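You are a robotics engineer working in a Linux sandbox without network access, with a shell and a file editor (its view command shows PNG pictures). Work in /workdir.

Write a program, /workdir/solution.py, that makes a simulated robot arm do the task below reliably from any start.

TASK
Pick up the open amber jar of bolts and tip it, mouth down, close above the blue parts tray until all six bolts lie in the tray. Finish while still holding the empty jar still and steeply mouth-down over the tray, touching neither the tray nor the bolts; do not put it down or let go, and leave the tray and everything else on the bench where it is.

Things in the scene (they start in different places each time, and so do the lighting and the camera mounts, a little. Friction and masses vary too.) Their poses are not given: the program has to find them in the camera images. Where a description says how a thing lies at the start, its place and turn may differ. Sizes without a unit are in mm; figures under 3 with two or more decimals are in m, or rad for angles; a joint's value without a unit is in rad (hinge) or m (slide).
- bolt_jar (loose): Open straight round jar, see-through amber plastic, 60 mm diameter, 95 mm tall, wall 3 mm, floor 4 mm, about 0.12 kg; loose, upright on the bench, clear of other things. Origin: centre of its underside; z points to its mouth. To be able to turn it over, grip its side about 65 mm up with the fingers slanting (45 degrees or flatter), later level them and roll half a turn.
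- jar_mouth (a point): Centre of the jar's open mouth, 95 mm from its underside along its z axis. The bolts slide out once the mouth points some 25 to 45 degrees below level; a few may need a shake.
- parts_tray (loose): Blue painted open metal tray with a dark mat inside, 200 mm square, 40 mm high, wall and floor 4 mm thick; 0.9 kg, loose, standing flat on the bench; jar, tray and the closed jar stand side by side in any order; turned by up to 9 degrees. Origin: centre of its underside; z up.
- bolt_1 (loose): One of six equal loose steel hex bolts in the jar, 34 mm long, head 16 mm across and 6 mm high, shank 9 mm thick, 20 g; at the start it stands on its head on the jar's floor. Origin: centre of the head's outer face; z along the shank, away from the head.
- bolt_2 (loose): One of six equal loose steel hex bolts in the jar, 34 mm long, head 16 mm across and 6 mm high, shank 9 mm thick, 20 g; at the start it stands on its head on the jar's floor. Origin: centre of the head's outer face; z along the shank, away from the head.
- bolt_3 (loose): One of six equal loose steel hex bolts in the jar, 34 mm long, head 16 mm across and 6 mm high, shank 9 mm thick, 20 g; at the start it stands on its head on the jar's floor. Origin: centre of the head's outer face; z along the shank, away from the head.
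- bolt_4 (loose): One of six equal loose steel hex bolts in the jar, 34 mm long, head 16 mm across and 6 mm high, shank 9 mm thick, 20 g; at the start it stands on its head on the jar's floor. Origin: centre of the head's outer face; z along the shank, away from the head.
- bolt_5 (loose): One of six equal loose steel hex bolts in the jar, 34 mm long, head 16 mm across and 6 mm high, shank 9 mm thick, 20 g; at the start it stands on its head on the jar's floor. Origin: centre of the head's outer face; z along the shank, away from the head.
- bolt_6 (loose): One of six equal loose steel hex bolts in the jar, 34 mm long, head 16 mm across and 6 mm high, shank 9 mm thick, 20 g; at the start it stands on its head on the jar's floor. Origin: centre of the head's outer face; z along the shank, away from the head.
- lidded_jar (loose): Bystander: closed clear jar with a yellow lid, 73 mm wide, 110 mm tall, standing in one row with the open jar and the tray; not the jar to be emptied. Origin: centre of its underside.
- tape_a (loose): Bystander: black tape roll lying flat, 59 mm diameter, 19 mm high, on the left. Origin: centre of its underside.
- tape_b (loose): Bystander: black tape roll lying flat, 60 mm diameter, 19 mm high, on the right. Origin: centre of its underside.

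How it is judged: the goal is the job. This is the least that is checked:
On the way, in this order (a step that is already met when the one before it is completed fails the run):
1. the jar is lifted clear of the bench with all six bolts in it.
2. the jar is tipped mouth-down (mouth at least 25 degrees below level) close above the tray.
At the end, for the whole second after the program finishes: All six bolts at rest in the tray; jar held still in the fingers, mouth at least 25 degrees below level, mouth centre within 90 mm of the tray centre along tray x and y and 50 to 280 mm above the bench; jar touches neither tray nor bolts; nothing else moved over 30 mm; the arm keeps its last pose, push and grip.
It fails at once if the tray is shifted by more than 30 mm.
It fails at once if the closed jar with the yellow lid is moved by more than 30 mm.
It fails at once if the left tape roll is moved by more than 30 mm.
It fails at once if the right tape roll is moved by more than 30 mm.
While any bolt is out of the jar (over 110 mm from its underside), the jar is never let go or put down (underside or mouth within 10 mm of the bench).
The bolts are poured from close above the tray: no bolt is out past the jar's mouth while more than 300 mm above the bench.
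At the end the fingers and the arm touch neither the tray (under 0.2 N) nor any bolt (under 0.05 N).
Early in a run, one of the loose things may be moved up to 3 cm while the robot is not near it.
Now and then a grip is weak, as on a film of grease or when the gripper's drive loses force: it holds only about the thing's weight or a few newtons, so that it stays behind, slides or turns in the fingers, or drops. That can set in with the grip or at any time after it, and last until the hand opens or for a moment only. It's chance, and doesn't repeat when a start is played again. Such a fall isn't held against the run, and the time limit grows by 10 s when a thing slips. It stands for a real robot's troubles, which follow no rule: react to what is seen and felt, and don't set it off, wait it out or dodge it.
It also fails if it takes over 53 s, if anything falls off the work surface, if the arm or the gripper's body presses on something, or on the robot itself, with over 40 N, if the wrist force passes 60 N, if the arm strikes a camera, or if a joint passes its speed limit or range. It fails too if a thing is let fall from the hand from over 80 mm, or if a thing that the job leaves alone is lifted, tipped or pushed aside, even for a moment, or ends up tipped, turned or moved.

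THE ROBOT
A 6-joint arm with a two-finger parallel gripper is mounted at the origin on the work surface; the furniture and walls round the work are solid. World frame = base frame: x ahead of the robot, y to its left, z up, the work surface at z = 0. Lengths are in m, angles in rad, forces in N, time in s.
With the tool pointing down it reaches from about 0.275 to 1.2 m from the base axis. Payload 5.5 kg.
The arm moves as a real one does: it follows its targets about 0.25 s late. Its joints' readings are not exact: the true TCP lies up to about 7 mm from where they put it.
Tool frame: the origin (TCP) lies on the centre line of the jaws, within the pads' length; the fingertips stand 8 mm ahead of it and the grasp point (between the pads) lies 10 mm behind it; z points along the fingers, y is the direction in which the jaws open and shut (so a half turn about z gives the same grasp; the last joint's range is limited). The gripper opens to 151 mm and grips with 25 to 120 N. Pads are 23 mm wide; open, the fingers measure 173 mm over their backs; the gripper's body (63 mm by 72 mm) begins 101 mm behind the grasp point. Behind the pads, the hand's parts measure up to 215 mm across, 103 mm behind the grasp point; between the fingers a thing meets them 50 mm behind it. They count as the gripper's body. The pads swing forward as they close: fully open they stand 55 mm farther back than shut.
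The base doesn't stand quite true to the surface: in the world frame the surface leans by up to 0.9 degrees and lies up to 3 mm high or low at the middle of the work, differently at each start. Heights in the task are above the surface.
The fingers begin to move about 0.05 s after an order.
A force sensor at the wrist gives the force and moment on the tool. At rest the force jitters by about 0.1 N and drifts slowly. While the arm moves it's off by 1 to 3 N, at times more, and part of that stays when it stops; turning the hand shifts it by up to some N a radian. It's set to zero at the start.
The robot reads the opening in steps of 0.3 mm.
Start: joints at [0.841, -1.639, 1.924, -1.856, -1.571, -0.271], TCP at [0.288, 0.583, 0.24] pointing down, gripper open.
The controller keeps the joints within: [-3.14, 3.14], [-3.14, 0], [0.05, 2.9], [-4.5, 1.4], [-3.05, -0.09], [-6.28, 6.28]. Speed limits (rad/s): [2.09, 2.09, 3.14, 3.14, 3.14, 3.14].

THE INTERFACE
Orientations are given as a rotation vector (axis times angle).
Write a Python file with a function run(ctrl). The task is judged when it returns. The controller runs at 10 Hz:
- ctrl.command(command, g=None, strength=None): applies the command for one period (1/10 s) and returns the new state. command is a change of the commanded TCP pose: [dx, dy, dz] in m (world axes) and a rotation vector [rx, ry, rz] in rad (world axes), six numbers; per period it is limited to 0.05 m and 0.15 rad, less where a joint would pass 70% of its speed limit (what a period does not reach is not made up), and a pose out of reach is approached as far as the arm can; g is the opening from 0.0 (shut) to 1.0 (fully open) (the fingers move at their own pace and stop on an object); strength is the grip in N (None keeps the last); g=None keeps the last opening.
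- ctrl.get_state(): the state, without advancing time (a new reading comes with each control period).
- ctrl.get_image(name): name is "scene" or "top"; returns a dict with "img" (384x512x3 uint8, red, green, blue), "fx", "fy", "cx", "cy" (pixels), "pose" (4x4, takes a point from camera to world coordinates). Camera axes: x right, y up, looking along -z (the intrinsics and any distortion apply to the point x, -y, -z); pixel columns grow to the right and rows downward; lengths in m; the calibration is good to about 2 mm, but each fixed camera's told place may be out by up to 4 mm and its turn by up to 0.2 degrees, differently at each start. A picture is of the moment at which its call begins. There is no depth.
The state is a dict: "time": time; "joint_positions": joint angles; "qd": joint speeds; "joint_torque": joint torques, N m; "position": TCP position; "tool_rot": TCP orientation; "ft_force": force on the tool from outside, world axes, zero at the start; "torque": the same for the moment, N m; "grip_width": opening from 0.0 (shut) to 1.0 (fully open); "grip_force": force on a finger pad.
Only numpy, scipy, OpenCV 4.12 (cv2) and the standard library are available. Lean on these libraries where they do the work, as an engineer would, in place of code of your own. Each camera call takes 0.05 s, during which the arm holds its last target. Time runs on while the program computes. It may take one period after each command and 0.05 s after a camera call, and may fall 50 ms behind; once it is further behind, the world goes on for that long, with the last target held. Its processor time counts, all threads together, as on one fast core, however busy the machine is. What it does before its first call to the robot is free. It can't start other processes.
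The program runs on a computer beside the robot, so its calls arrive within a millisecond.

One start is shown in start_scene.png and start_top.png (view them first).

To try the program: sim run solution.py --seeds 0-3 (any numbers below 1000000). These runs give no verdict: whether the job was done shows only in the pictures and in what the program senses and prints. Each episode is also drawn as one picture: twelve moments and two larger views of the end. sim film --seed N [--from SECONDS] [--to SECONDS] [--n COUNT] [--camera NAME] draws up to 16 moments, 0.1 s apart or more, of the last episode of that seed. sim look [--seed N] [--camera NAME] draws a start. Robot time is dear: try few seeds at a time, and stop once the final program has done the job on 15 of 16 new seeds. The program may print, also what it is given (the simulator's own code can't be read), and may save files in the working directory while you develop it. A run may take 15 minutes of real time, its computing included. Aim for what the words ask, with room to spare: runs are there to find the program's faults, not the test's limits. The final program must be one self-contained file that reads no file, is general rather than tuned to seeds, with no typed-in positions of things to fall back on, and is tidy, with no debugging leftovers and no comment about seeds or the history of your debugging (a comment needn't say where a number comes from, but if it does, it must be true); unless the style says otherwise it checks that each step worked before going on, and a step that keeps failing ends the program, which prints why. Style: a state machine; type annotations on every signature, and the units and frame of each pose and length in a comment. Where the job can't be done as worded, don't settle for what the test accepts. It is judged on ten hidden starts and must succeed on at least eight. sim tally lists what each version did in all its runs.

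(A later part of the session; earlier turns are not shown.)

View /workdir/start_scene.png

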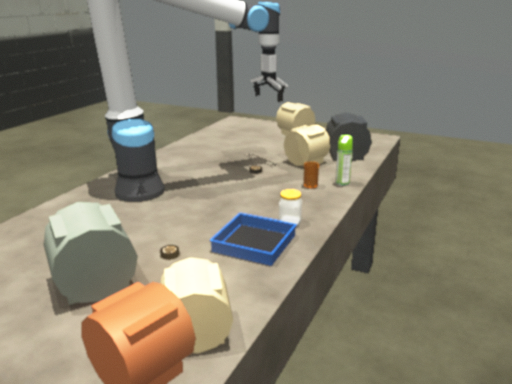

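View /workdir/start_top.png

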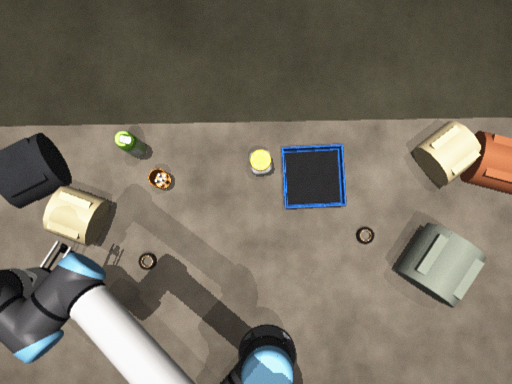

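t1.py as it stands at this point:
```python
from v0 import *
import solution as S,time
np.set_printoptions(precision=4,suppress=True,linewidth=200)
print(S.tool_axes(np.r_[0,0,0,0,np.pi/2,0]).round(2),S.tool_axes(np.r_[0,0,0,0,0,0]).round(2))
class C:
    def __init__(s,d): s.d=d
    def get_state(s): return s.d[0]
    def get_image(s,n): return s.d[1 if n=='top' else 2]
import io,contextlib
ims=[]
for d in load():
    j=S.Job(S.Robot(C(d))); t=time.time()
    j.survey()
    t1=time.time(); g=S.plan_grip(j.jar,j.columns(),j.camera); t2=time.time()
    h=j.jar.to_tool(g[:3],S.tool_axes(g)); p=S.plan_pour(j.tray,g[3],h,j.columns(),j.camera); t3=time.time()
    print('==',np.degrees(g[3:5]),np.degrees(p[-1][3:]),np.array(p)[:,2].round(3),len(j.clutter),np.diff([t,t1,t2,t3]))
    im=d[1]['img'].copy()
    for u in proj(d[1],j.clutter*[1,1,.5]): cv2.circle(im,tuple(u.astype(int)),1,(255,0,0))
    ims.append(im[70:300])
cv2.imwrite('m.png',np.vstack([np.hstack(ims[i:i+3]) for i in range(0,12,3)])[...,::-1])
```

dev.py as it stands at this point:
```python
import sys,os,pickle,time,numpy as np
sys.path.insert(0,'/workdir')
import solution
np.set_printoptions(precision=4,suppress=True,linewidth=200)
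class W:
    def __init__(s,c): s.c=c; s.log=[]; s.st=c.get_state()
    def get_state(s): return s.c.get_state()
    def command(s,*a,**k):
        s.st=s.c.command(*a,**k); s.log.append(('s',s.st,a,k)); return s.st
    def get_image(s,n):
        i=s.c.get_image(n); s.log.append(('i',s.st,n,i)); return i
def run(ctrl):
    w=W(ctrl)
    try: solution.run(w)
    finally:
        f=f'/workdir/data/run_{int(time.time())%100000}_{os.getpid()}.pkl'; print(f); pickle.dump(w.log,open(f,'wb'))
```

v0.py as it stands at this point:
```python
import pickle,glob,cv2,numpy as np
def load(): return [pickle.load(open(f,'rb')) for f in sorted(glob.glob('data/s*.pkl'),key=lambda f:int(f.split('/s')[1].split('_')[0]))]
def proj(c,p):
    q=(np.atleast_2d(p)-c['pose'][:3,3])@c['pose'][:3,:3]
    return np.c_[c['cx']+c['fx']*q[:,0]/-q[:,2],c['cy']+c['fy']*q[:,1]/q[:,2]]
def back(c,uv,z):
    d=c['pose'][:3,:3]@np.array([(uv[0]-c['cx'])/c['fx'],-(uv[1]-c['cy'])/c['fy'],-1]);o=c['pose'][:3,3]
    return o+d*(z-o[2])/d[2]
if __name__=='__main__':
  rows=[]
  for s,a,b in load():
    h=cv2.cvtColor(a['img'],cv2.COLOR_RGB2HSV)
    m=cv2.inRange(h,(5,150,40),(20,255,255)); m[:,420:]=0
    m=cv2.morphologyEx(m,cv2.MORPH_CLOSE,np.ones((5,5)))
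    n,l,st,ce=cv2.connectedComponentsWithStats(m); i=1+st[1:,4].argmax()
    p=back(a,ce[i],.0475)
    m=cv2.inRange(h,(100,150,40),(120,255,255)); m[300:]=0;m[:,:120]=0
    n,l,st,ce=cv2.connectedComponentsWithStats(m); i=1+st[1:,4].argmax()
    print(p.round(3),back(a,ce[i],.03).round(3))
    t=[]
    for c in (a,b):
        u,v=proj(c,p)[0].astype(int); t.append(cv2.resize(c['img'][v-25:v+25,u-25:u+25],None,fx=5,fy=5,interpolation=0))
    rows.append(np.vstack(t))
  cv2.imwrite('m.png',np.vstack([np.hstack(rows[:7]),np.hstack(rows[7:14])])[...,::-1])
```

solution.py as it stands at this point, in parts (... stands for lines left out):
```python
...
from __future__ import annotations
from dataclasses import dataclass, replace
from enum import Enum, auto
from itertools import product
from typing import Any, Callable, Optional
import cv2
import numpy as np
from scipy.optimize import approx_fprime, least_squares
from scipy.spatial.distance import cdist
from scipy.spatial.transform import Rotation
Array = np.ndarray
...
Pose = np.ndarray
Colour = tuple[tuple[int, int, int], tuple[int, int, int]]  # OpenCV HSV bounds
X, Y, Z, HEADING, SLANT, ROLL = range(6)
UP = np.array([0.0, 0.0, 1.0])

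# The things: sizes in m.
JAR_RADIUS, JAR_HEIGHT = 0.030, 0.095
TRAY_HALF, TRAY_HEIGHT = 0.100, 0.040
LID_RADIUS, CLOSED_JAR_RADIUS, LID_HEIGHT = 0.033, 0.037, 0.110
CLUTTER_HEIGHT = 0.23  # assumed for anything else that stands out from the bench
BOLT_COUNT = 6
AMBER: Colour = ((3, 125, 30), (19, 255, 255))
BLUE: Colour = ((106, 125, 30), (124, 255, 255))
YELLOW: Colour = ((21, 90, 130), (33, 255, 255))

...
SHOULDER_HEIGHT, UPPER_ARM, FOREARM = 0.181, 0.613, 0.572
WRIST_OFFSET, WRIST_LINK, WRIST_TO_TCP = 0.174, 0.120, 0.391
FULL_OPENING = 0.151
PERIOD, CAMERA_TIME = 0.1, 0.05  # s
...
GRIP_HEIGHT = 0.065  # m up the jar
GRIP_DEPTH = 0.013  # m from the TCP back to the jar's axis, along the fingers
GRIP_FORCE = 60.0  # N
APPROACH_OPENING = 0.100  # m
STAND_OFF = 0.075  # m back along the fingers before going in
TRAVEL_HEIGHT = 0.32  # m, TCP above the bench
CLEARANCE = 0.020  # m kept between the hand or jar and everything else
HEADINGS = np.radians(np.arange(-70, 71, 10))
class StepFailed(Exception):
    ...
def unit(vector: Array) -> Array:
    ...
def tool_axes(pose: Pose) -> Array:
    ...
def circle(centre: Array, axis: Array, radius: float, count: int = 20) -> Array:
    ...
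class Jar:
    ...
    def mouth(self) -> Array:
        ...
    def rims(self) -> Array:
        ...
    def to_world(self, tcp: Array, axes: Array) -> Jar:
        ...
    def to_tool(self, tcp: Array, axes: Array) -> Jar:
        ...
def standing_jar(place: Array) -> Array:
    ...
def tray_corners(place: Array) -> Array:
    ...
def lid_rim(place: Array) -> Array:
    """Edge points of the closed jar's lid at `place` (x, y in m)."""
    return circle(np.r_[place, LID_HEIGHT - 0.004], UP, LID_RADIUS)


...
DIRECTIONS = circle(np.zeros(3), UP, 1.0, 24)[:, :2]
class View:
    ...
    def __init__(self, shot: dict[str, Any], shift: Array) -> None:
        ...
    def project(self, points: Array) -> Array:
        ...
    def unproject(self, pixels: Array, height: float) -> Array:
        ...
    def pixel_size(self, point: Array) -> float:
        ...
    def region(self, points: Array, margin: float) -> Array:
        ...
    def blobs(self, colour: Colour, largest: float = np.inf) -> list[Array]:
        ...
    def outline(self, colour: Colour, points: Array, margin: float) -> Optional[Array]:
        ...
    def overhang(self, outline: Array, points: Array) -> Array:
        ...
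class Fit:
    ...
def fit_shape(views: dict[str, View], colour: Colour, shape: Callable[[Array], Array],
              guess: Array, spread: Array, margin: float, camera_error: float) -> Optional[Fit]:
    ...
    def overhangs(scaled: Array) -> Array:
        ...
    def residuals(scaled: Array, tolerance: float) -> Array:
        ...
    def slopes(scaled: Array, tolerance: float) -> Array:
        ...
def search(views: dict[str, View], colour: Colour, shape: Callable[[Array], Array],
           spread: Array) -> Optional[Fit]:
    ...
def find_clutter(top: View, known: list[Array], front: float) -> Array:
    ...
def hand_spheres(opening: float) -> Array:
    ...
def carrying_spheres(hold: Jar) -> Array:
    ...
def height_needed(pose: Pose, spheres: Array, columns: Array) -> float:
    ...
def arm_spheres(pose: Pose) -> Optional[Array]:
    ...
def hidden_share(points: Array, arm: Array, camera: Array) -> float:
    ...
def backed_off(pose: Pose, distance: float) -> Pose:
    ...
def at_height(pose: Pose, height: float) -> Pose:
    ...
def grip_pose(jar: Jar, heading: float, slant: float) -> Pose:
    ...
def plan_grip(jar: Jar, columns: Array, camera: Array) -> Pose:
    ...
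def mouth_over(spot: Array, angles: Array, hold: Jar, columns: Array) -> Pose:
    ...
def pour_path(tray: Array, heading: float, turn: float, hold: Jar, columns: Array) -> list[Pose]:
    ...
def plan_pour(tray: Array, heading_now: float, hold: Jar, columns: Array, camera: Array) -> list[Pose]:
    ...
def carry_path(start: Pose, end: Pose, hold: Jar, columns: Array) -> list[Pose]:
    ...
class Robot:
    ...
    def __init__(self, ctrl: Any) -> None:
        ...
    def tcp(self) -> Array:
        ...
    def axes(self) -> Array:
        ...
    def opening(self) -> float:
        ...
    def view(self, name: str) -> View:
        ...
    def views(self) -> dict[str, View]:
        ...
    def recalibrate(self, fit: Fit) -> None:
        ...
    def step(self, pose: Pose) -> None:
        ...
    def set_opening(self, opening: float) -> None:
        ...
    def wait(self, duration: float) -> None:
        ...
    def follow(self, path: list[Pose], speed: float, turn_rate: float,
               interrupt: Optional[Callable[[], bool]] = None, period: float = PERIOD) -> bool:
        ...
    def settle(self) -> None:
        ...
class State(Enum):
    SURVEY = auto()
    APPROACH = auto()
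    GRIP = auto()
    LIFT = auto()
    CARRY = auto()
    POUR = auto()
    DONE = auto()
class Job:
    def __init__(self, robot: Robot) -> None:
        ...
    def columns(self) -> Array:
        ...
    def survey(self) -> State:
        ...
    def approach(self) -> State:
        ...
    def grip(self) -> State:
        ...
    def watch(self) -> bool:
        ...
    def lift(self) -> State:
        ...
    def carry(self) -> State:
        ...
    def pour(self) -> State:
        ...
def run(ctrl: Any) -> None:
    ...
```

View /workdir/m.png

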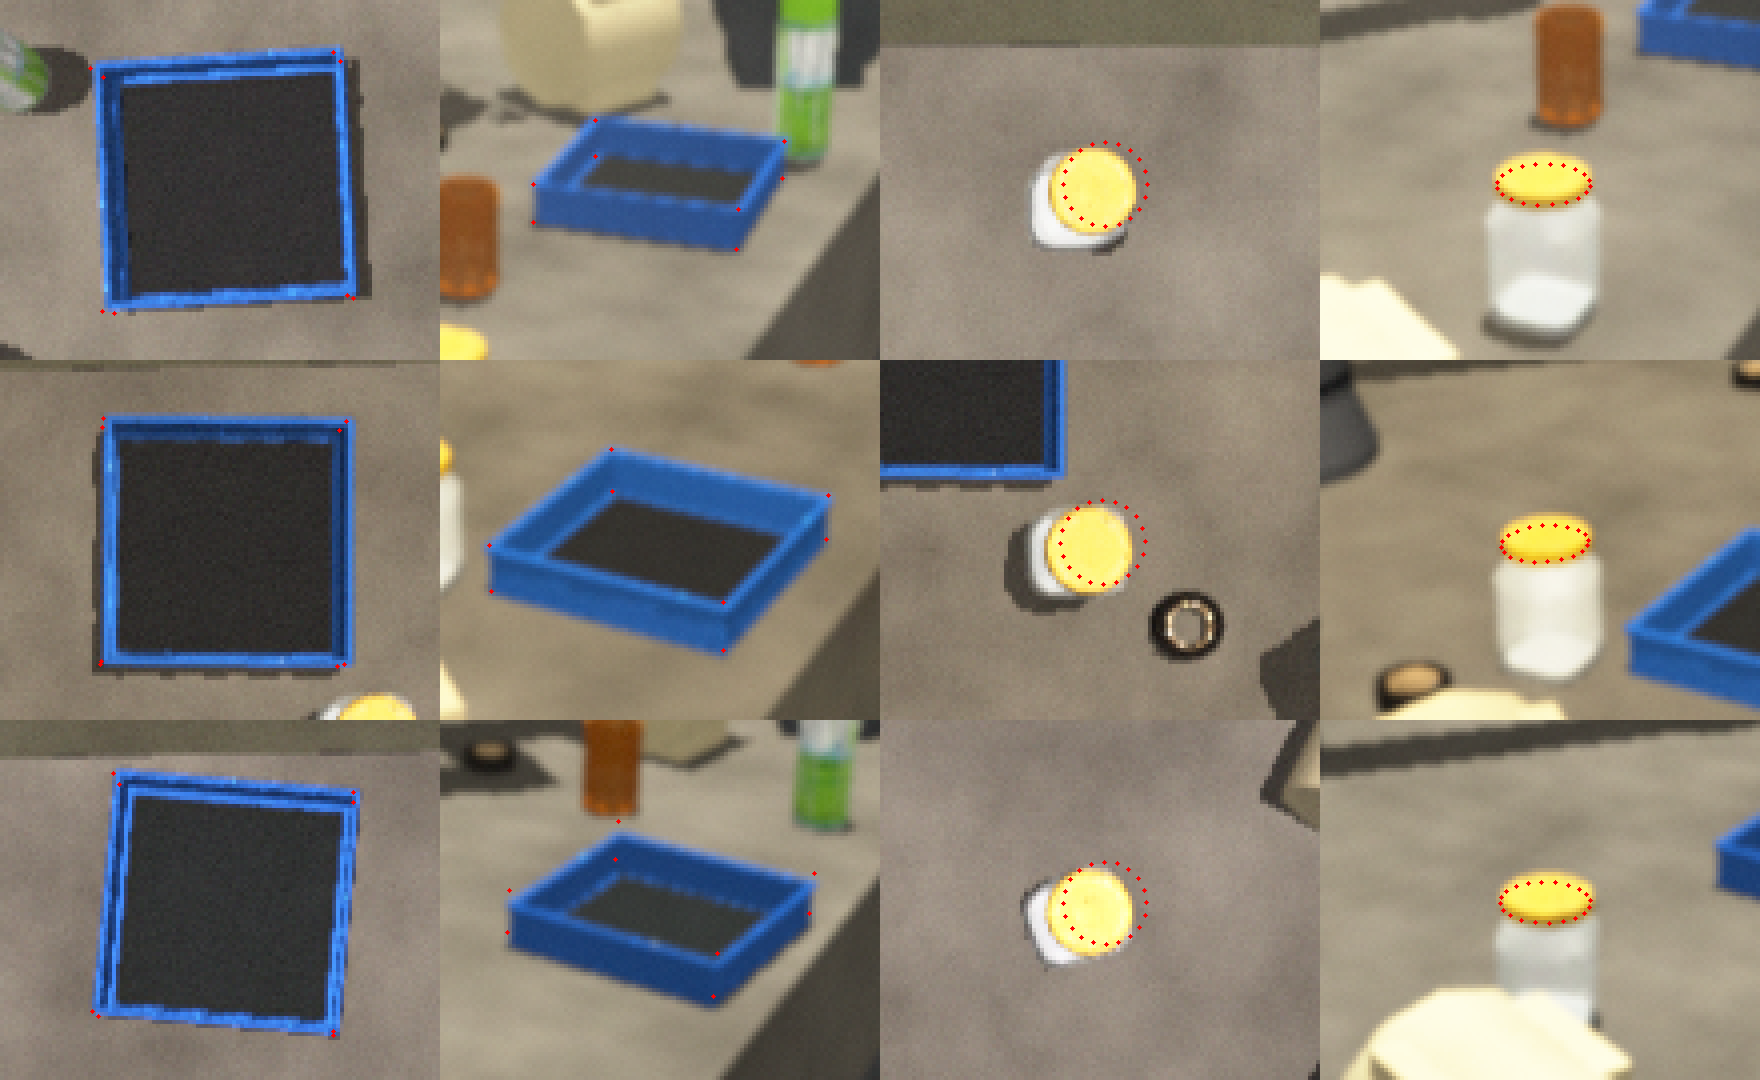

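```bash
cd /workdir; python3 - <<'E'
s=open('solution.py').read()
s=s.replace("0.033, 0.037, 0.110","0.033, 0.045, 0.110")
s=s.replace("return circle(np.r_[place, LID_HEIGHT - 0.004], UP, LID_RADIUS)","top = circle(np.r_[place, LID_HEIGHT], UP, LID_RADIUS)\n    return np.vstack([top, top - 0.012 * UP])")
open('solution.py','w').write(s)
E
OMP_NUM_THREADS=1 python3 t1.py | sed 's/array//g' | awk 'NR>4 && (NR-4)%4!=1 && (NR-4)%4!=2'; sim run dev.py --seeds 0-1
```

View /workdir/m.png

```text
Fit(values=([0.6064, 0.3227, 0.0701]), shifts={'top': ([ 2.3197, -1.5589]), 'scene': ([-0.5263, -3.2224])}, support=1.0)
Fit(values=([ 0.644 , -0.2709]), shifts={'top': ([ 0.856 , -0.5113]), 'scene': ([-0.186, -3.104])}, support=1.0)
Fit(values=([ 0.6288, -0.1244, -0.0287]), shifts={'top': ([ 1.115 , -0.0841]), 'scene': ([-0.2552,  1.3115])}, support=1.0)
Fit(values=([ 0.4639, -0.236 ]), shifts={'top': ([-0.3739,  0.3229]), 'scene': ([0.0375, 0.1313])}, support=1.0)
Fit(values=([ 0.6368,  0.2769, -0.1317]), shifts={'top': ([ 0.2307, -1.5928]), 'scene': ([-1.1864, -1.6638])}, support=0.9583333333333334)
Fit(values=([ 0.5492, -0.0092]), shifts={'top': ([ 0.0026, -0.8807]), 'scene': ([-0.8064, -0.8919])}, support=1.0)
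Fit(values=([ 0.626 , -0.1211, -0.1342]), shifts={'top': ([ 0.6912, -0.049 ]), 'scene': ([-0.0013,  0.6858])}, support=0.9583333333333334)
Fit(values=([0.5356, 0.2486]), shifts={'top': ([ 0.0975, -0.0298])}, support=1.0)
Fit(values=([ 0.6488,  0.0985, -0.0942]), shifts={'top': ([ 1.4545, -0.7204]), 'scene': ([-0.2714,  0.647 ])}, support=1.0)
Fit(values=([ 0.536 , -0.2768]), shifts={'top': ([-0.7085,  0.7799]), 'scene': ([0.3225, 0.642 ])}, support=1.0)
Fit(values=([ 0.6362,  0.2197, -0.1019]), shifts={'top': ([ 0.989 , -1.2371]), 'scene': ([-0.6823, -0.1477])}, support=1.0)
Fit(values=([ 0.6432, -0.0295]), shifts={'top': ([ 0.776, -0.533]), 'scene': ([-0.2192, -1.1804])}, support=1.0)
Fit(values=([0.5528, 0.2664, 0.0969]), shifts={'top': ([ 1.3427, -1.5385]), 'scene': ([-0.8101, -1.2979])}, support=1.0)
Fit(values=([ 0.5797, -0.2396]), shifts={'top': ([-0.321 , -0.4108]), 'scene': ([-0.473 , -0.9932])}, support=1.0)
Fit(values=([ 0.6394, -0.2904, -0.048 ]), shifts={'top': ([ 1.228 , -1.1338]), 'scene': ([-0.3712, -0.3786])}, support=0.9583333333333334)
Fit(values=([0.6662, 0.2939]), shifts={'top': ([ 0.151 , -0.1143]), 'scene': ([-0.2533, -1.329 ])}, support=1.0)
Fit(values=([ 0.6359,  0.1161, -0.0434]), shifts={'top': ([ 0.9425, -0.3227]), 'scene': ([0.0083, 0.9361])}, support=1.0)
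Fit(values=([0.5949, 0.3019]), shifts={'top': ([0.2021, 0.4307]), 'scene': ([0.3174, 0.5057])}, support=1.0)
Fit(values=([0.6327, 0.3075, 0.1185]), shifts={'top': ([ 1.3572, -1.4222]), 'scene': ([-0.7556, -1.2104])}, support=1.0)
Fit(values=([ 0.6291, -0.2519]), shifts={'top': ([-0.5392, -0.6941]), 'scene': ([-1.071 , -2.3515])}, support=1.0)
Fit(values=([ 0.6375,  0.0895, -0.1076]), shifts={'top': ([ 0.3377, -0.1839]), 'scene': ([ 0.071 , -0.0795])}, support=1.0)
Fit(values=([0.5316, 0.2769]), shifts={'top': ([0.0935, 0.1851])}, support=0.9583333333333334)
Fit(values=([0.6432, 0.2831, 0.103 ]), shifts={'top': ([ 1.526 , -0.6607]), 'scene': ([-0.0122, -1.1257])}, support=1.0)
Fit(values=([ 0.6155, -0.2554]), shifts={'top': ([0.541 , 0.1059]), 'scene': ([ 0.2118, -0.7949])}, support=1.0)
Fit(values=([ 0.4842,  0.2849, -0.1115]), shifts={'top': ([-0.0082, -0.9673]), 'scene': ([-0.6702,  1.3684])}, support=0.9583333333333334)
Fit(values=([ 0.5984, -0.2436]), shifts={'top': ([-0.6746,  0.1372]), 'scene': ([-0.044 , -0.7251])}, support=1.0)
Fit(values=([ 0.5481,  0.2791, -0.1488]), shifts={'top': ([ 0.1241, -1.2049]), 'scene': ([-1.0579, -0.5603])}, support=0.9583333333333334)
Fit(values=([ 0.6591, -0.2125]), shifts={'top': ([ 0.0688, -0.1611]), 'scene': ([-0.1869, -0.4846])}, support=1.0)
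seed 0: ran (19.65 s)
  peaks (forces smoothed over 0.04 s; joint_speed as a share of its limit): {'wrist_N': 4.96, 'joint_speed': 0.32}
  printed:
      0.0 s  SURVEY
    Fit(values=array([0.5164, 0.0513, 0.004 ]), shifts={'top': array([ 1.1527, -0.6252]), 'scene': array([-0.4387, -1.8393])}, support=1.0)
    Fit(values=array([0.6064, 0.3227, 0.0701]), shifts={'top': array([ 2.3197, -1.5589]), 'scene': array([-0.5263, -3.2224])}, support=1.0)
    Fit(values=array([ 0.644 , -0.2709]), shifts={'top': array([ 0.856 , -0.5113]), 'scene': array([-0.186, -3.104])}, support=1.0)
      0.0 s  APPROACH
    grip [0.5071 0.0434 0.0645] [40. 20.  0.]
    Fit(values=array([0.5166, 0.0517, 0.0039]), shifts={'top': array([0.017 , 0.0071]), 'scene': array([-0.0349,  0.0567])}, support=1.0)
    Fit(values=array([0.607 , 0.3229, 0.0678]), shifts={'top': array([ 0.8051, -0.4443]), 'scene': array([-0.3163, -1.2175])}, support=0.7083333333333334)
    Fit(values=array([ 0.6436, -0.2702]), shifts={'top': array([-0.0372,  0.0331]), 'scene': array([ 0.0342, -1.0116])}, support=1.0)
      4.0 s  GRIP
    0.05671211538461538 64.98818749623535 Fit(values=array([-0.,  0.,  0.]), shifts={'top': array([-0.3686,  1.0853]), 'scene': array([-0.3944, -0.4258])}, support=1.0)
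      6.7 s  LIFT
      7.5 s  CARRY
    [[ 0.584  0.346  0.12  -1.222  0.436  0.   ]
     [ 0.57   0.343  0.125 -1.222  0.436  0.524]
     [ 0.559  0.342  0.115 -1.222  0.489  1.047]
     [ 0.554  0.347  0.1   -1.222  0.524  1.571]
     [ 0.555  0.355  0.094 -1.222  0.524  2.094]
     [ 0.563  0.363  0.093 -1.222  0.524  2.618]
     [ 0.576  0.368  0.095 -1.222  0.436  3.142]
     [ 0.577  0.364  0.096 -1.222  0.209  3.142]
     [ 0.579  0.359  0.11  -1.222  0.     3.142]]
     10.3 s  POUR
    6.9t:4/-1 7.0s:1/-4 7.2t:4/-1 7.3s:1/-4 7.5t:4/-1 7.7s:3/-3 7.8t:4/-1 8.0s:3/-4 8.1t:3/-24 8.2s:2/-4 8.4t:0/0 8.6s:1/-6 8.7t:6/-33 8.8s:1/-7 9.0t:6/-7 9.2s:2/-7 9.3t:7/-11 9.4s:1/-7 9.6t:7/-13 9.8s:3/-7 9.9t:8/-15 10.1s:-1/-28 10.2t:8/-14 10.3s:-0/-49 10.5t:9/-13 10.7s:-3/-49 10.8t:8/-20 10.9s:1/-49 11.1t:8/-15 11.2s:2/-53 11.4t:9/-16 11.6s:-1/-49 11.7t:8/-9 11.8s:-0/-42 12.0t:8/-11 12.2s:5/-29 12.3t:8/-10 12.4s:7/-18 12.6t:6/-10 12.8s:7/-13 12.9t:7/-11 13.1s:6/-11 13.2t:7/-10 13.3s:5/-10 13.5t:6/-9 13.7s:5/-17 13.8t:3/-18 13.9s:5/-25 14.1t:4/-11 14.2s:5/-34 14.4t:5/-9 14.6s:5/-75 14.7t:2/-6 14.8s:5/-79 15.0t:4/-6 15.2s:4/-84 15.3t:2/-6 15.4s:0/0 15.6t:2/-5 15.8s:0/0 15.9t:3/-5
    /workdir/data/run_16745_1524.pkl
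seed 1: ran (19.7 s)
  peaks (forces smoothed over 0.04 s; joint_speed as a share of its limit): {'wrist_N': 4.52, 'joint_speed': 0.3}
  printed:
      0.0 s  SURVEY
    Fit(values=array([ 0.5794,  0.3502, -0.0008]), shifts={'top': array([-0.0709,  0.1676]), 'scene': array([0.0389, 0.1649])}, support=1.0)
    Fit(values=array([ 0.6288, -0.1244, -0.0287]), shifts={'top': array([ 1.115 , -0.0841]), 'scene': array([-0.2552,  1.3115])}, support=1.0)
    Fit(values=array([ 0.4639, -0.236 ]), shifts={'top': array([-0.3739,  0.3229]), 'scene': array([0.0375, 0.1313])}, support=1.0)
      0.0 s  APPROACH
    grip [0.568  0.3544 0.0597] [-20.  20.   0.]
    Fit(values=array([ 0.5794,  0.3503, -0.0009]), shifts={'top': array([-0.0083,  0.0043]), 'scene': array([ 0.0016, -0.0008])}, support=1.0)
    Fit(values=array([ 0.6291, -0.1262, -0.0287]), shifts={'top': array([ 0.6502, -0.1469]), 'scene': array([-0.146 ,  0.8922])}, support=1.0)
    Fit(values=array([ 0.4636, -0.2358]), shifts={'top': array([-0.1354,  0.0946]), 'scene': array([-0.0128,  0.0356])}, support=1.0)
      4.2 s  GRIP
    0.05755022546419099 63.85021366285799 Fit(values=array([0., 0., 0.]), shifts={'top': array([-1.8924, -0.2964]), 'scene': array([ 0.233 , -0.2582])}, support=1.0)
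      6.9 s  LIFT
      7.7 s  CARRY
    [[ 0.602 -0.107  0.122 -1.047  0.436  0.   ]
     [ 0.589 -0.113  0.126 -1.047  0.436  0.524]
     [ 0.579 -0.115  0.115 -1.047  0.489  1.047]
     [ 0.572 -0.112  0.1   -1.047  0.524  1.571]
     [ 0.572 -0.104  0.094 -1.047  0.524  2.094]
     [ 0.578 -0.094  0.094 -1.047  0.524  2.618]
     [ 0.59  -0.087  0.096 -1.047  0.436  3.142]
     [ 0.592 -0.09   0.098 -1.047  0.209  3.142]
     [ 0.595 -0.095  0.11  -1.047  0.     3.142]]
     10.4 s  POUR
    7.1t:2/-8 7.2s:2/-3 7.4t:2/-8 7.5s:4/-2 7.7t:2/-8 7.8s:4/-4 8.0t:3/-8 8.2s:3/-4 8.3t:3/-8 8.4s:3/-4 8.6t:3/-8 8.8s:4/-3 8.9t:3/-5 9.1s:4/-3 9.2t:3/-2 9.3s:2/-2 9.5t:3/-1 9.7s:2/-2 9.8t:4/-1 9.9s:1/-6 10.1t:6/-2 10.2s:1/-20 10.4t:7/-2 10.6s:-1/-73 10.7t:6/-2 10.8s:2/-74 11.0t:6/-9 11.2s:2/-73 11.3t:5/-2 11.4s:1/-67 11.6t:4/-3 11.8s:-0/-62 11.9t:3/-3 12.1s:-0/-58 12.2t:3/-3 12.3s:-1/-62 12.5t:3/-4 12.7s:1/-63 12.8t:3/-4 12.9s:2/-49 13.1t:4/-5 13.2s:5/-37 13.4t:4/-4 13.6s:1/-53 13.7t:4/-9 13.8s:2/-28 14.0t:5/-26 14.2s:4/-26 14.3t:6/-20 14.4s:4/-27 14.6t:6/-13 14.8s:3/-37 14.9t:6/-7 15.1s:3/-49 15.2t:7/-5 15.3s:0/0 15.5t:7/-5 15.7s:0/0 15.8t:7/-6 15.9s:0/0
    /workdir/data/run_16746_1525.pkl
seed 0 drawn, picture: /workdir/pics/film_16_0.png
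seed 1 drawn, picture: /workdir/pics/film_16_1.png
2 run
```

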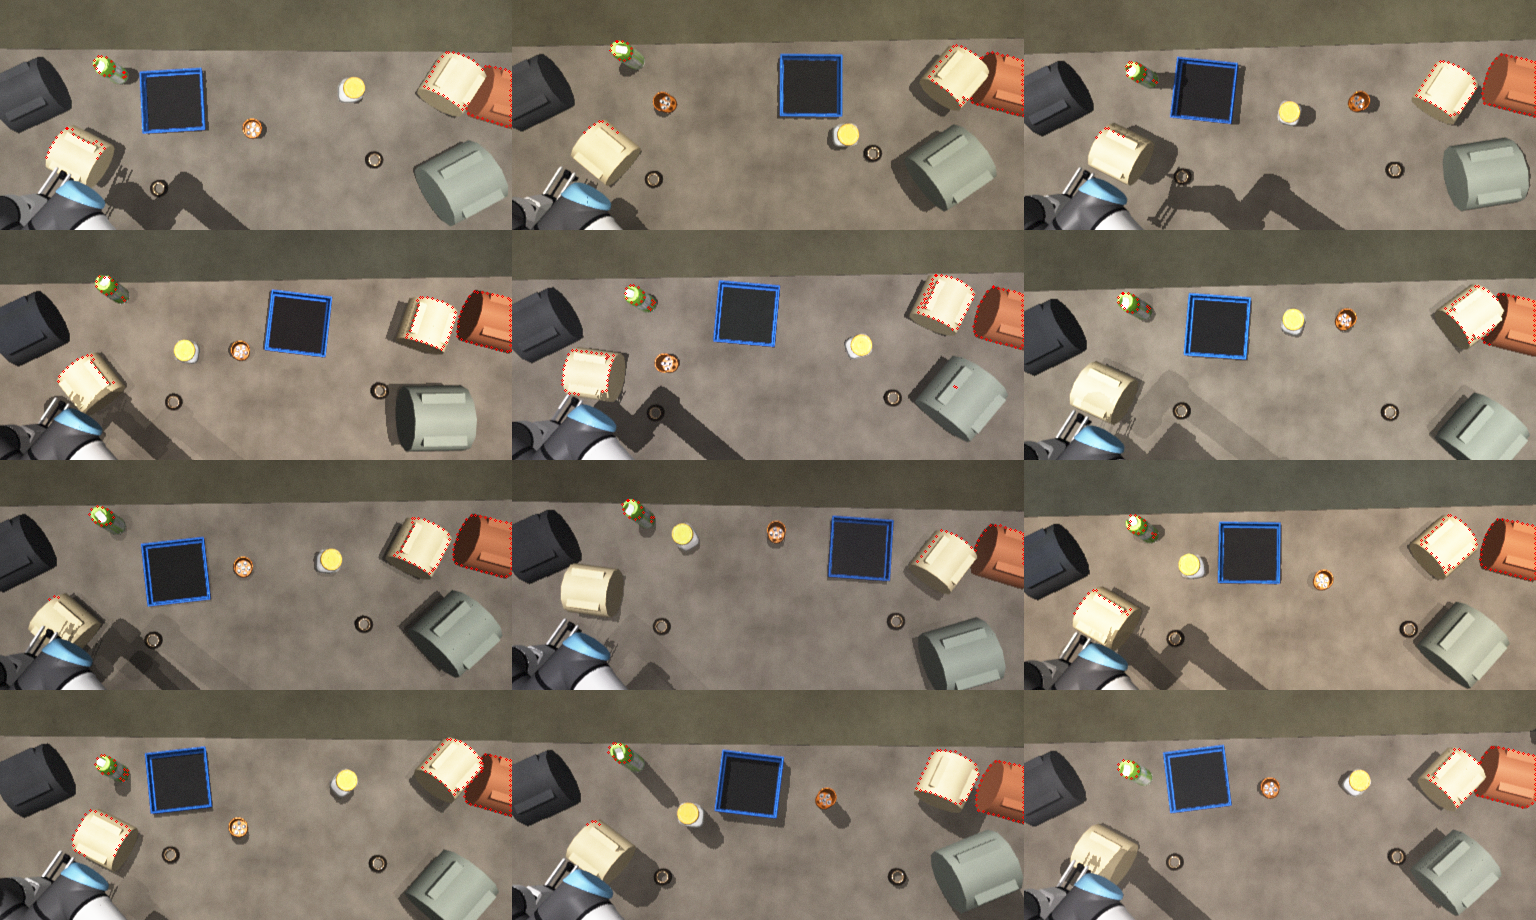

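View /workdir/pics/film_16_0.png

View /workdir/pics/film_16_1.png

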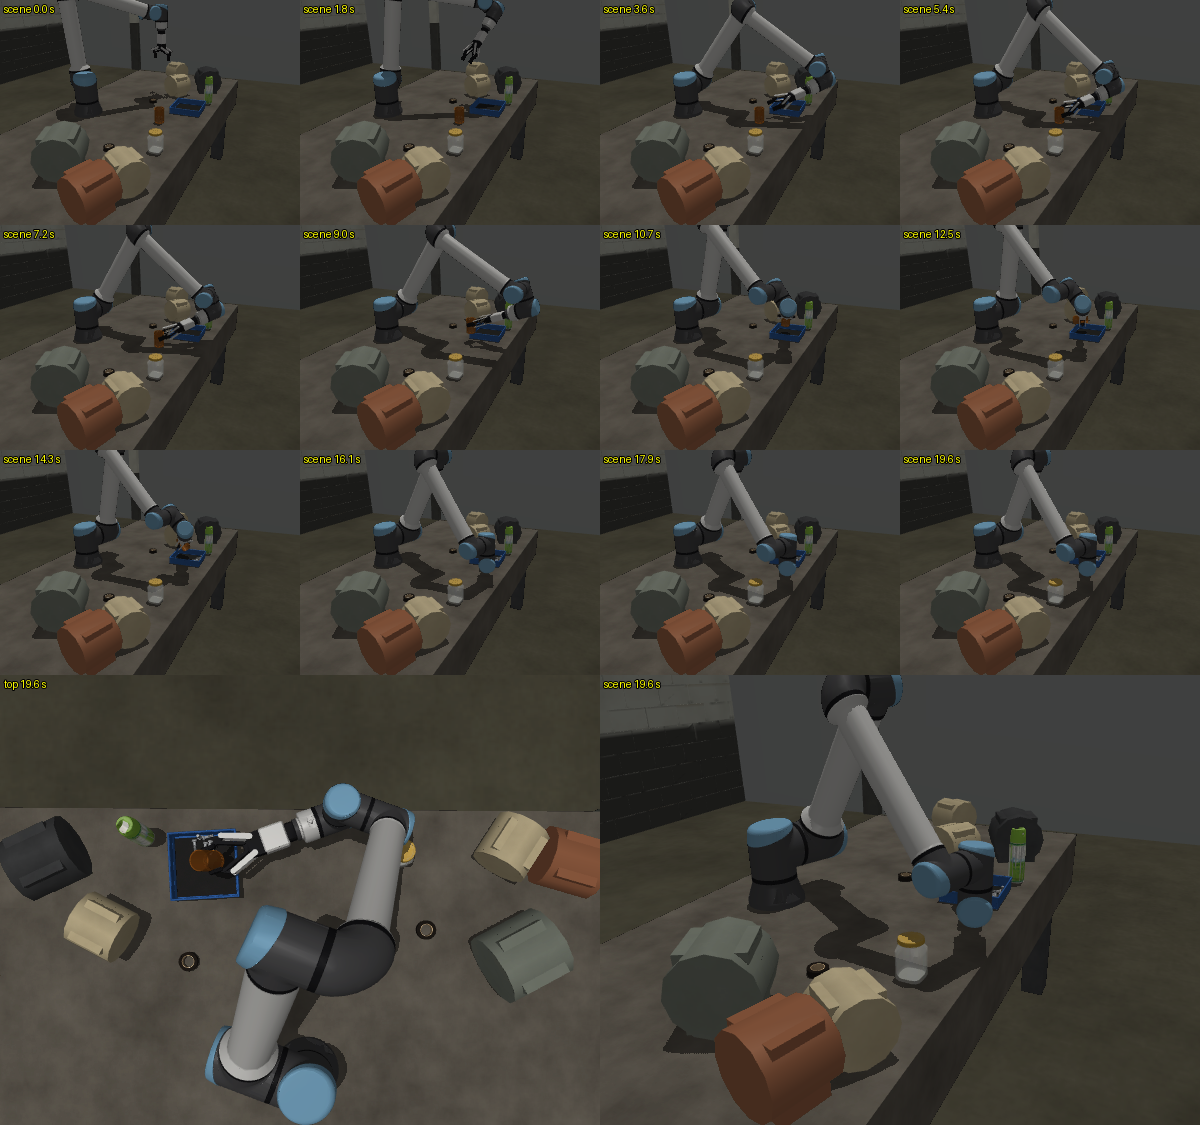

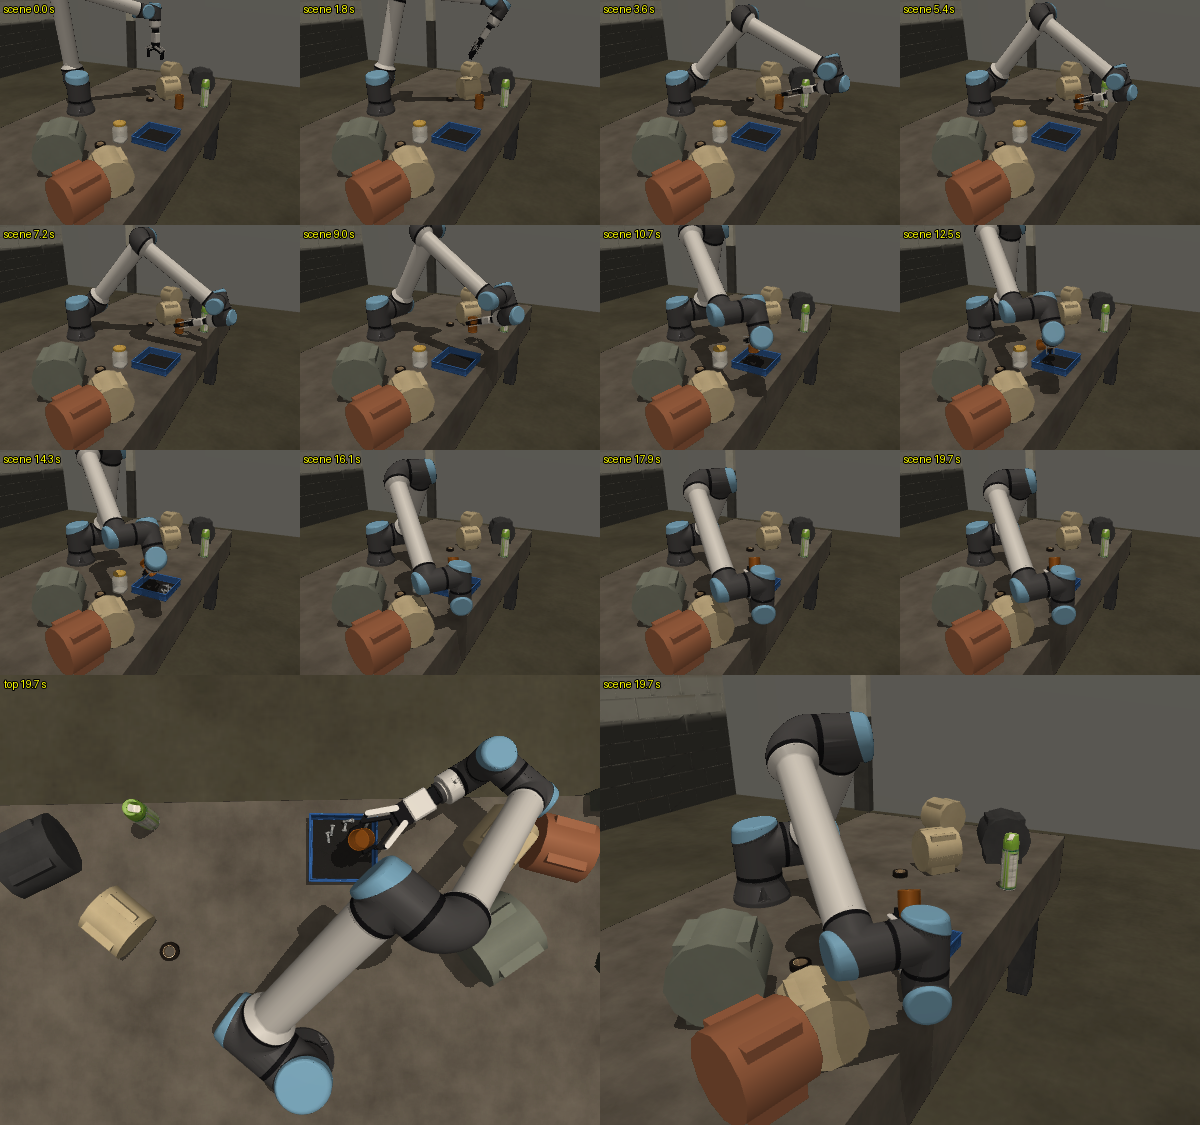

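```bash
cd /workdir; cat > z.py <<'E'
import sys,pickle,cv2,numpy as np
from v0 import proj
L=pickle.load(open(sys.argv[1],'rb')); t0,t1=float(sys.argv[2]),float(sys.argv[3]); cam=sys.argv[4]; n=int(sys.argv[5]) if len(sys.argv)>5 else 15
I=[e for e in L if e[0]=='i' and t0<=e[1]['time']<=t1 and (cam=='all' or e[2]==cam)]
if len(I)>n: I=[I[int(k)] for k in np.linspace(0,len(I)-1,n)]
t=[]
for _,s,nm,c in I:
    u,v=proj(c,s['position'])[0].astype(int); p=cv2.copyMakeBorder(c['img'],60,60,60,60,0)
    im=cv2.resize(p[v:v+120,u:u+120],None,fx=3,fy=3,interpolation=cv2.INTER_CUBIC); cv2.circle(im,(181,181),2,(255,0,0),-1)
    cv2.putText(im,f"{s['time']:.1f}",(3,16),0,.6,(0,255,0),2); t.append(im)
while len(t)%5: t.append(t[0]*0)
cv2.imwrite('m.png',np.vstack([np.hstack(t[i:i+5]) for i in range(0,len(t),5)])[...,::-1])
E
cat > tr.py <<'E'
import sys,pickle,numpy as np
np.set_printoptions(precision=2,suppress=True,linewidth=200,floatmode='fixed')
L=pickle.load(open(sys.argv[1],'rb')); t0,t1=float(sys.argv[2]),float(sys.argv[3])
for e in [e for e in L if e[0]=='s' and t0<=e[1]['time']<=t1][::int(sys.argv[4])]:
    s=e[1]; print(f"{s['time']:.2f}",(s['position']*1000).round().astype(int),s['ft_force'],s['torque'],f"{s['grip_width']*151:.1f} {s['grip_force']:.1f}")
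E
python3 tr.py data/run_16745_1524.pkl 3 20 3; python3 z.py data/run_16746_1525.pkl 12.5 20 top 10; cp m.png m2.png; python3 z.py data/run_16746_1525.pkl 4 7.6 all 10; python3 -c "
import cv2,numpy as np;cv2.imwrite('m.png',np.vstack([cv2.imread('m.png'),cv2.imread('m2.png')]))"
```

View /workdir/m.png

```text
3.00 [561  91 244] [-1.00 -2.57  0.39] [ 1.86 -2.27  0.03] 100.0 0.0
3.30 [562  89 160] [ 0.02 -0.96 -1.58] [ 1.96 -2.38 -0.01] 100.0 0.0
3.60 [561  89 102] [-0.87 -0.13 -2.67] [ 2.00 -2.43 -0.01] 100.0 0.0
3.90 [561  89  91] [-0.18 -0.55 -0.91] [ 1.91 -2.30 -0.01] 100.0 0.0
4.30 [560  88  90] [ 0.35  0.07 -0.25] [ 1.89 -2.30 -0.01] 100.0 0.0
4.60 [548  78  84] [ 0.42  0.39 -0.41] [ 1.89 -2.28 -0.01] 100.0 0.0
4.90 [526  59  73] [ 0.17 -0.73 -0.28] [ 1.89 -2.30 -0.02] 100.0 0.0
5.20 [511  47  66] [-0.75 -1.29 -0.89] [ 1.88 -2.28 -0.02] 100.0 0.0
5.50 [508  44  65] [-0.41 -0.37 -0.62] [ 1.88 -2.29 -0.02] 100.0 0.0
5.90 [507  44  65] [ 0.19 -0.07 -0.46] [ 1.81 -2.30  0.13] 61.7 0.4
6.20 [507  44  65] [ 0.04 -0.02  3.12] [ 1.08 -1.30 -0.01] 56.7 65.0
6.50 [507  44  65] [0.11 0.07 3.09] [ 1.08 -1.30 -0.02] 56.7 65.0
6.90 [507  44  65] [-0.28 -0.59 -1.23] [ 2.07 -2.53  0.05] 56.7 64.9
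7.35 [507  44  78] [ 0.32 -0.44 -2.67] [ 2.44 -2.95 -0.01] 56.7 64.8
7.80 [507  44 101] [-0.39  0.46 -3.57] [ 2.50 -3.01 -0.04] 56.7 64.9
8.25 [514  74 125] [-0.09 -1.20 -2.66] [ 1.77 -3.28  0.00] 56.7 64.8
8.70 [527 127 126] [-0.18 -1.48 -2.17] [ 0.59 -3.72 -0.00] 56.7 64.8
9.15 [540 182 126] [ 0.95 -0.34 -2.23] [-0.72 -3.70 -0.01] 56.7 64.7
9.60 [554 237 126] [ 1.98 -1.82 -0.86] [-1.93 -3.23  0.01] 56.7 64.7
10.05 [569 292 126] [ 0.07  0.80 -3.14] [-2.88 -2.38 -0.00] 56.7 64.7
10.50 [581 339 123] [-0.33 -0.50 -2.11] [-3.41 -1.42  0.00] 56.7 64.7
10.95 [577 344 122] [ 0.78 -0.98 -3.44] [-3.53 -1.33 -0.05] 56.7 64.8
11.40 [568 343 122] [-0.05 -1.17 -3.26] [-3.46 -1.28 -0.00] 56.7 64.8
11.85 [560 343 115] [-0.92 -1.58 -1.95] [-3.40 -1.27  0.02] 56.7 64.8
12.30 [555 345 105] [-1.12 -0.19 -2.80] [-3.35 -1.26  0.03] 56.7 64.8
12.75 [554 348  99] [-1.54 -0.81 -1.59] [-3.32 -1.25  0.02] 56.7 64.8
13.20 [554 352  96] [-1.08 -0.63 -1.48] [-3.30 -1.22  0.05] 56.7 64.8
13.65 [556 356  94] [-1.41 -0.70 -1.94] [-3.09 -1.13  0.01] 56.7 64.7
14.10 [560 360  94] [-1.20 -0.03  0.22] [-2.97 -1.06  0.02] 56.7 65.2
14.55 [564 364  93] [-0.68 -0.37 -0.95] [-2.98 -1.06  0.04] 56.7 65.1
15.00 [571 366  94] [-1.28 -0.60 -1.07] [-3.04 -1.09  0.02] 56.7 65.1
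15.45 [575 367  95] [-0.22  0.42  0.30] [-3.12 -1.13  0.00] 56.7 65.1
15.90 [576 362 102] [-0.09 -0.09 -1.29] [-3.43 -1.24  0.02] 56.7 65.2
16.25 [578 360 109] [-0.28 -0.70 -0.66] [-3.42 -1.22  0.01] 56.7 65.2
16.55 [579 359 110] [-0.60 -0.14 -0.65] [-3.41 -1.22  0.01] 56.7 65.2
16.95 [579 358 110] [-0.52 -0.45 -1.05] [-3.45 -1.23  0.02] 56.7 65.2
17.25 [584 344 116] [-0.77 -0.46 -0.41] [-3.44 -1.22  0.01] 56.7 65.2
17.55 [593 321 125] [-0.52  0.57 -1.98] [-3.42 -1.22  0.01] 56.7 65.2
17.85 [602 297 135] [ 0.14  0.18 -0.88] [-3.40 -1.21  0.00] 56.7 65.2
18.15 [606 286 139] [-0.41 -0.37 -0.64] [-3.41 -1.21 -0.00] 56.7 65.2
```

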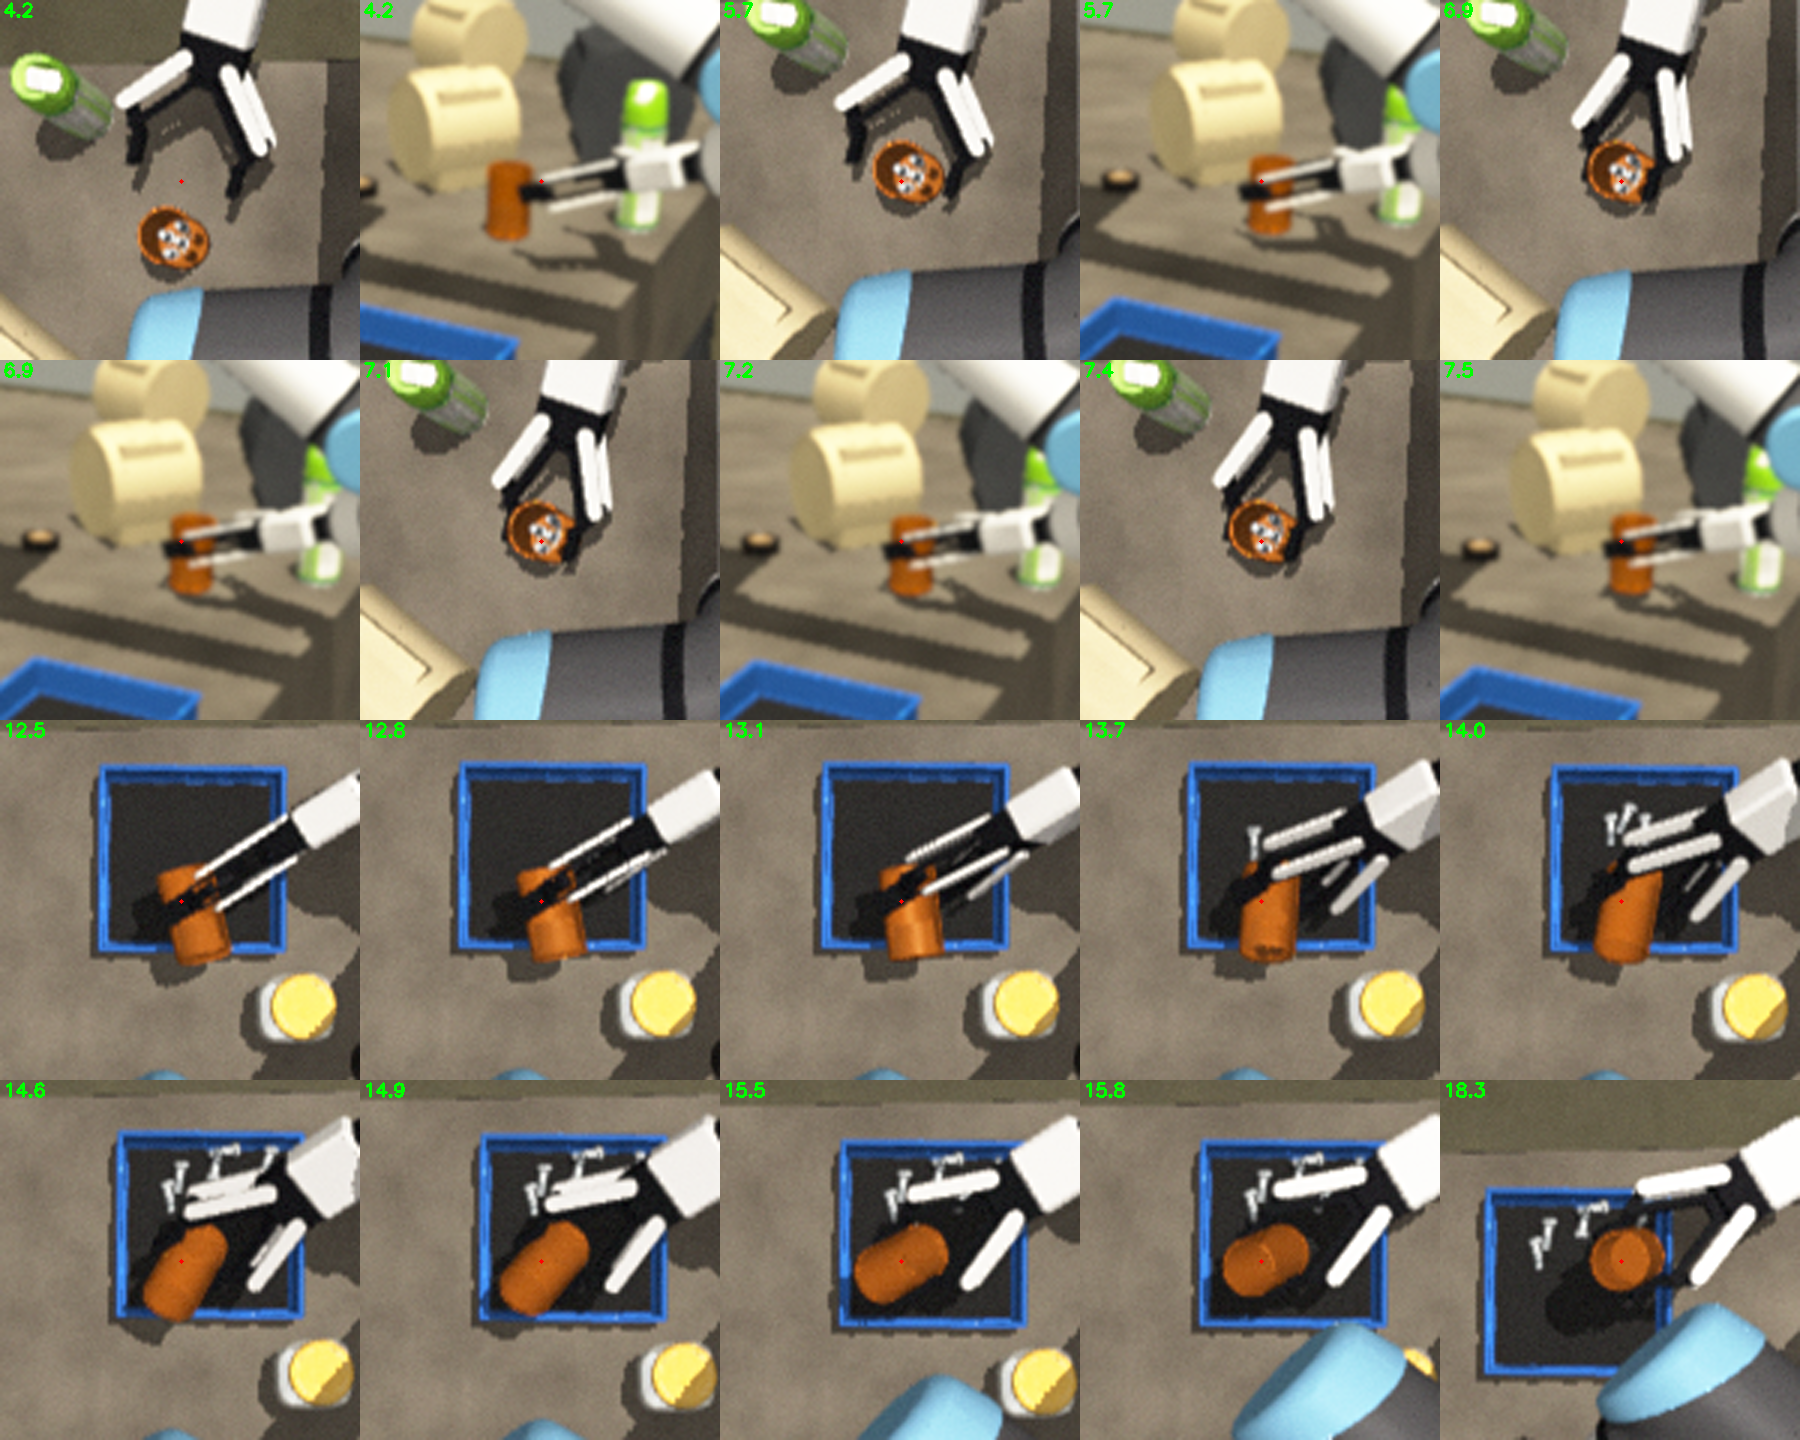

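```bash
cd /workdir; cat > w.py <<'E'
import sys,pickle,numpy as np
from scipy.spatial.transform import Rotation as R
import matplotlib
E
python3 w.py; cat > w.py <<'E'
import sys,pickle,numpy as np,cv2
from scipy.spatial.transform import Rotation as R
im=np.full((350*len(sys.argv[1:]),1600,3),255,np.uint8)
for k,f in enumerate(sys.argv[1:]):
    S=[e[1] for e in pickle.load(open(f,'rb')) if e[0]=='s']; o=350*k
    for y in np.arange(2.9,4.3,.1): cv2.line(im,(0,o+int((4.3-y)*250)),(1600,o+int((4.3-y)*250)),(220,220,220)); cv2.putText(im,f'{y:.1f}',(0,o+int((4.3-y)*250)),0,.4,0)
    for t in range(40): cv2.putText(im,str(t),(t*50,o+345),0,.4,0)
    for s in S:
        z=R.from_rotvec(s['tool_rot']).as_matrix()[:,2]; a=np.cross(z,[0,0,-1]); n=a@a
        if n>.3:
            v=s['torque']@a/n
            if 2.9<v<4.3: cv2.circle(im,(int(s['time']*50),o+int((4.3-v)*250)),2,(255,0,0),-1)
cv2.imwrite('m.png',im)
E
python3 w.py data/run_16745_1524.pkl data/run_16746_1525.pkl
```

View /workdir/m.png

```text
Traceback (most recent call last):
  File "/workdir/w.py", line 3, in <module>
    import matplotlib
ModuleNotFoundError: No module named 'matplotlib'
```

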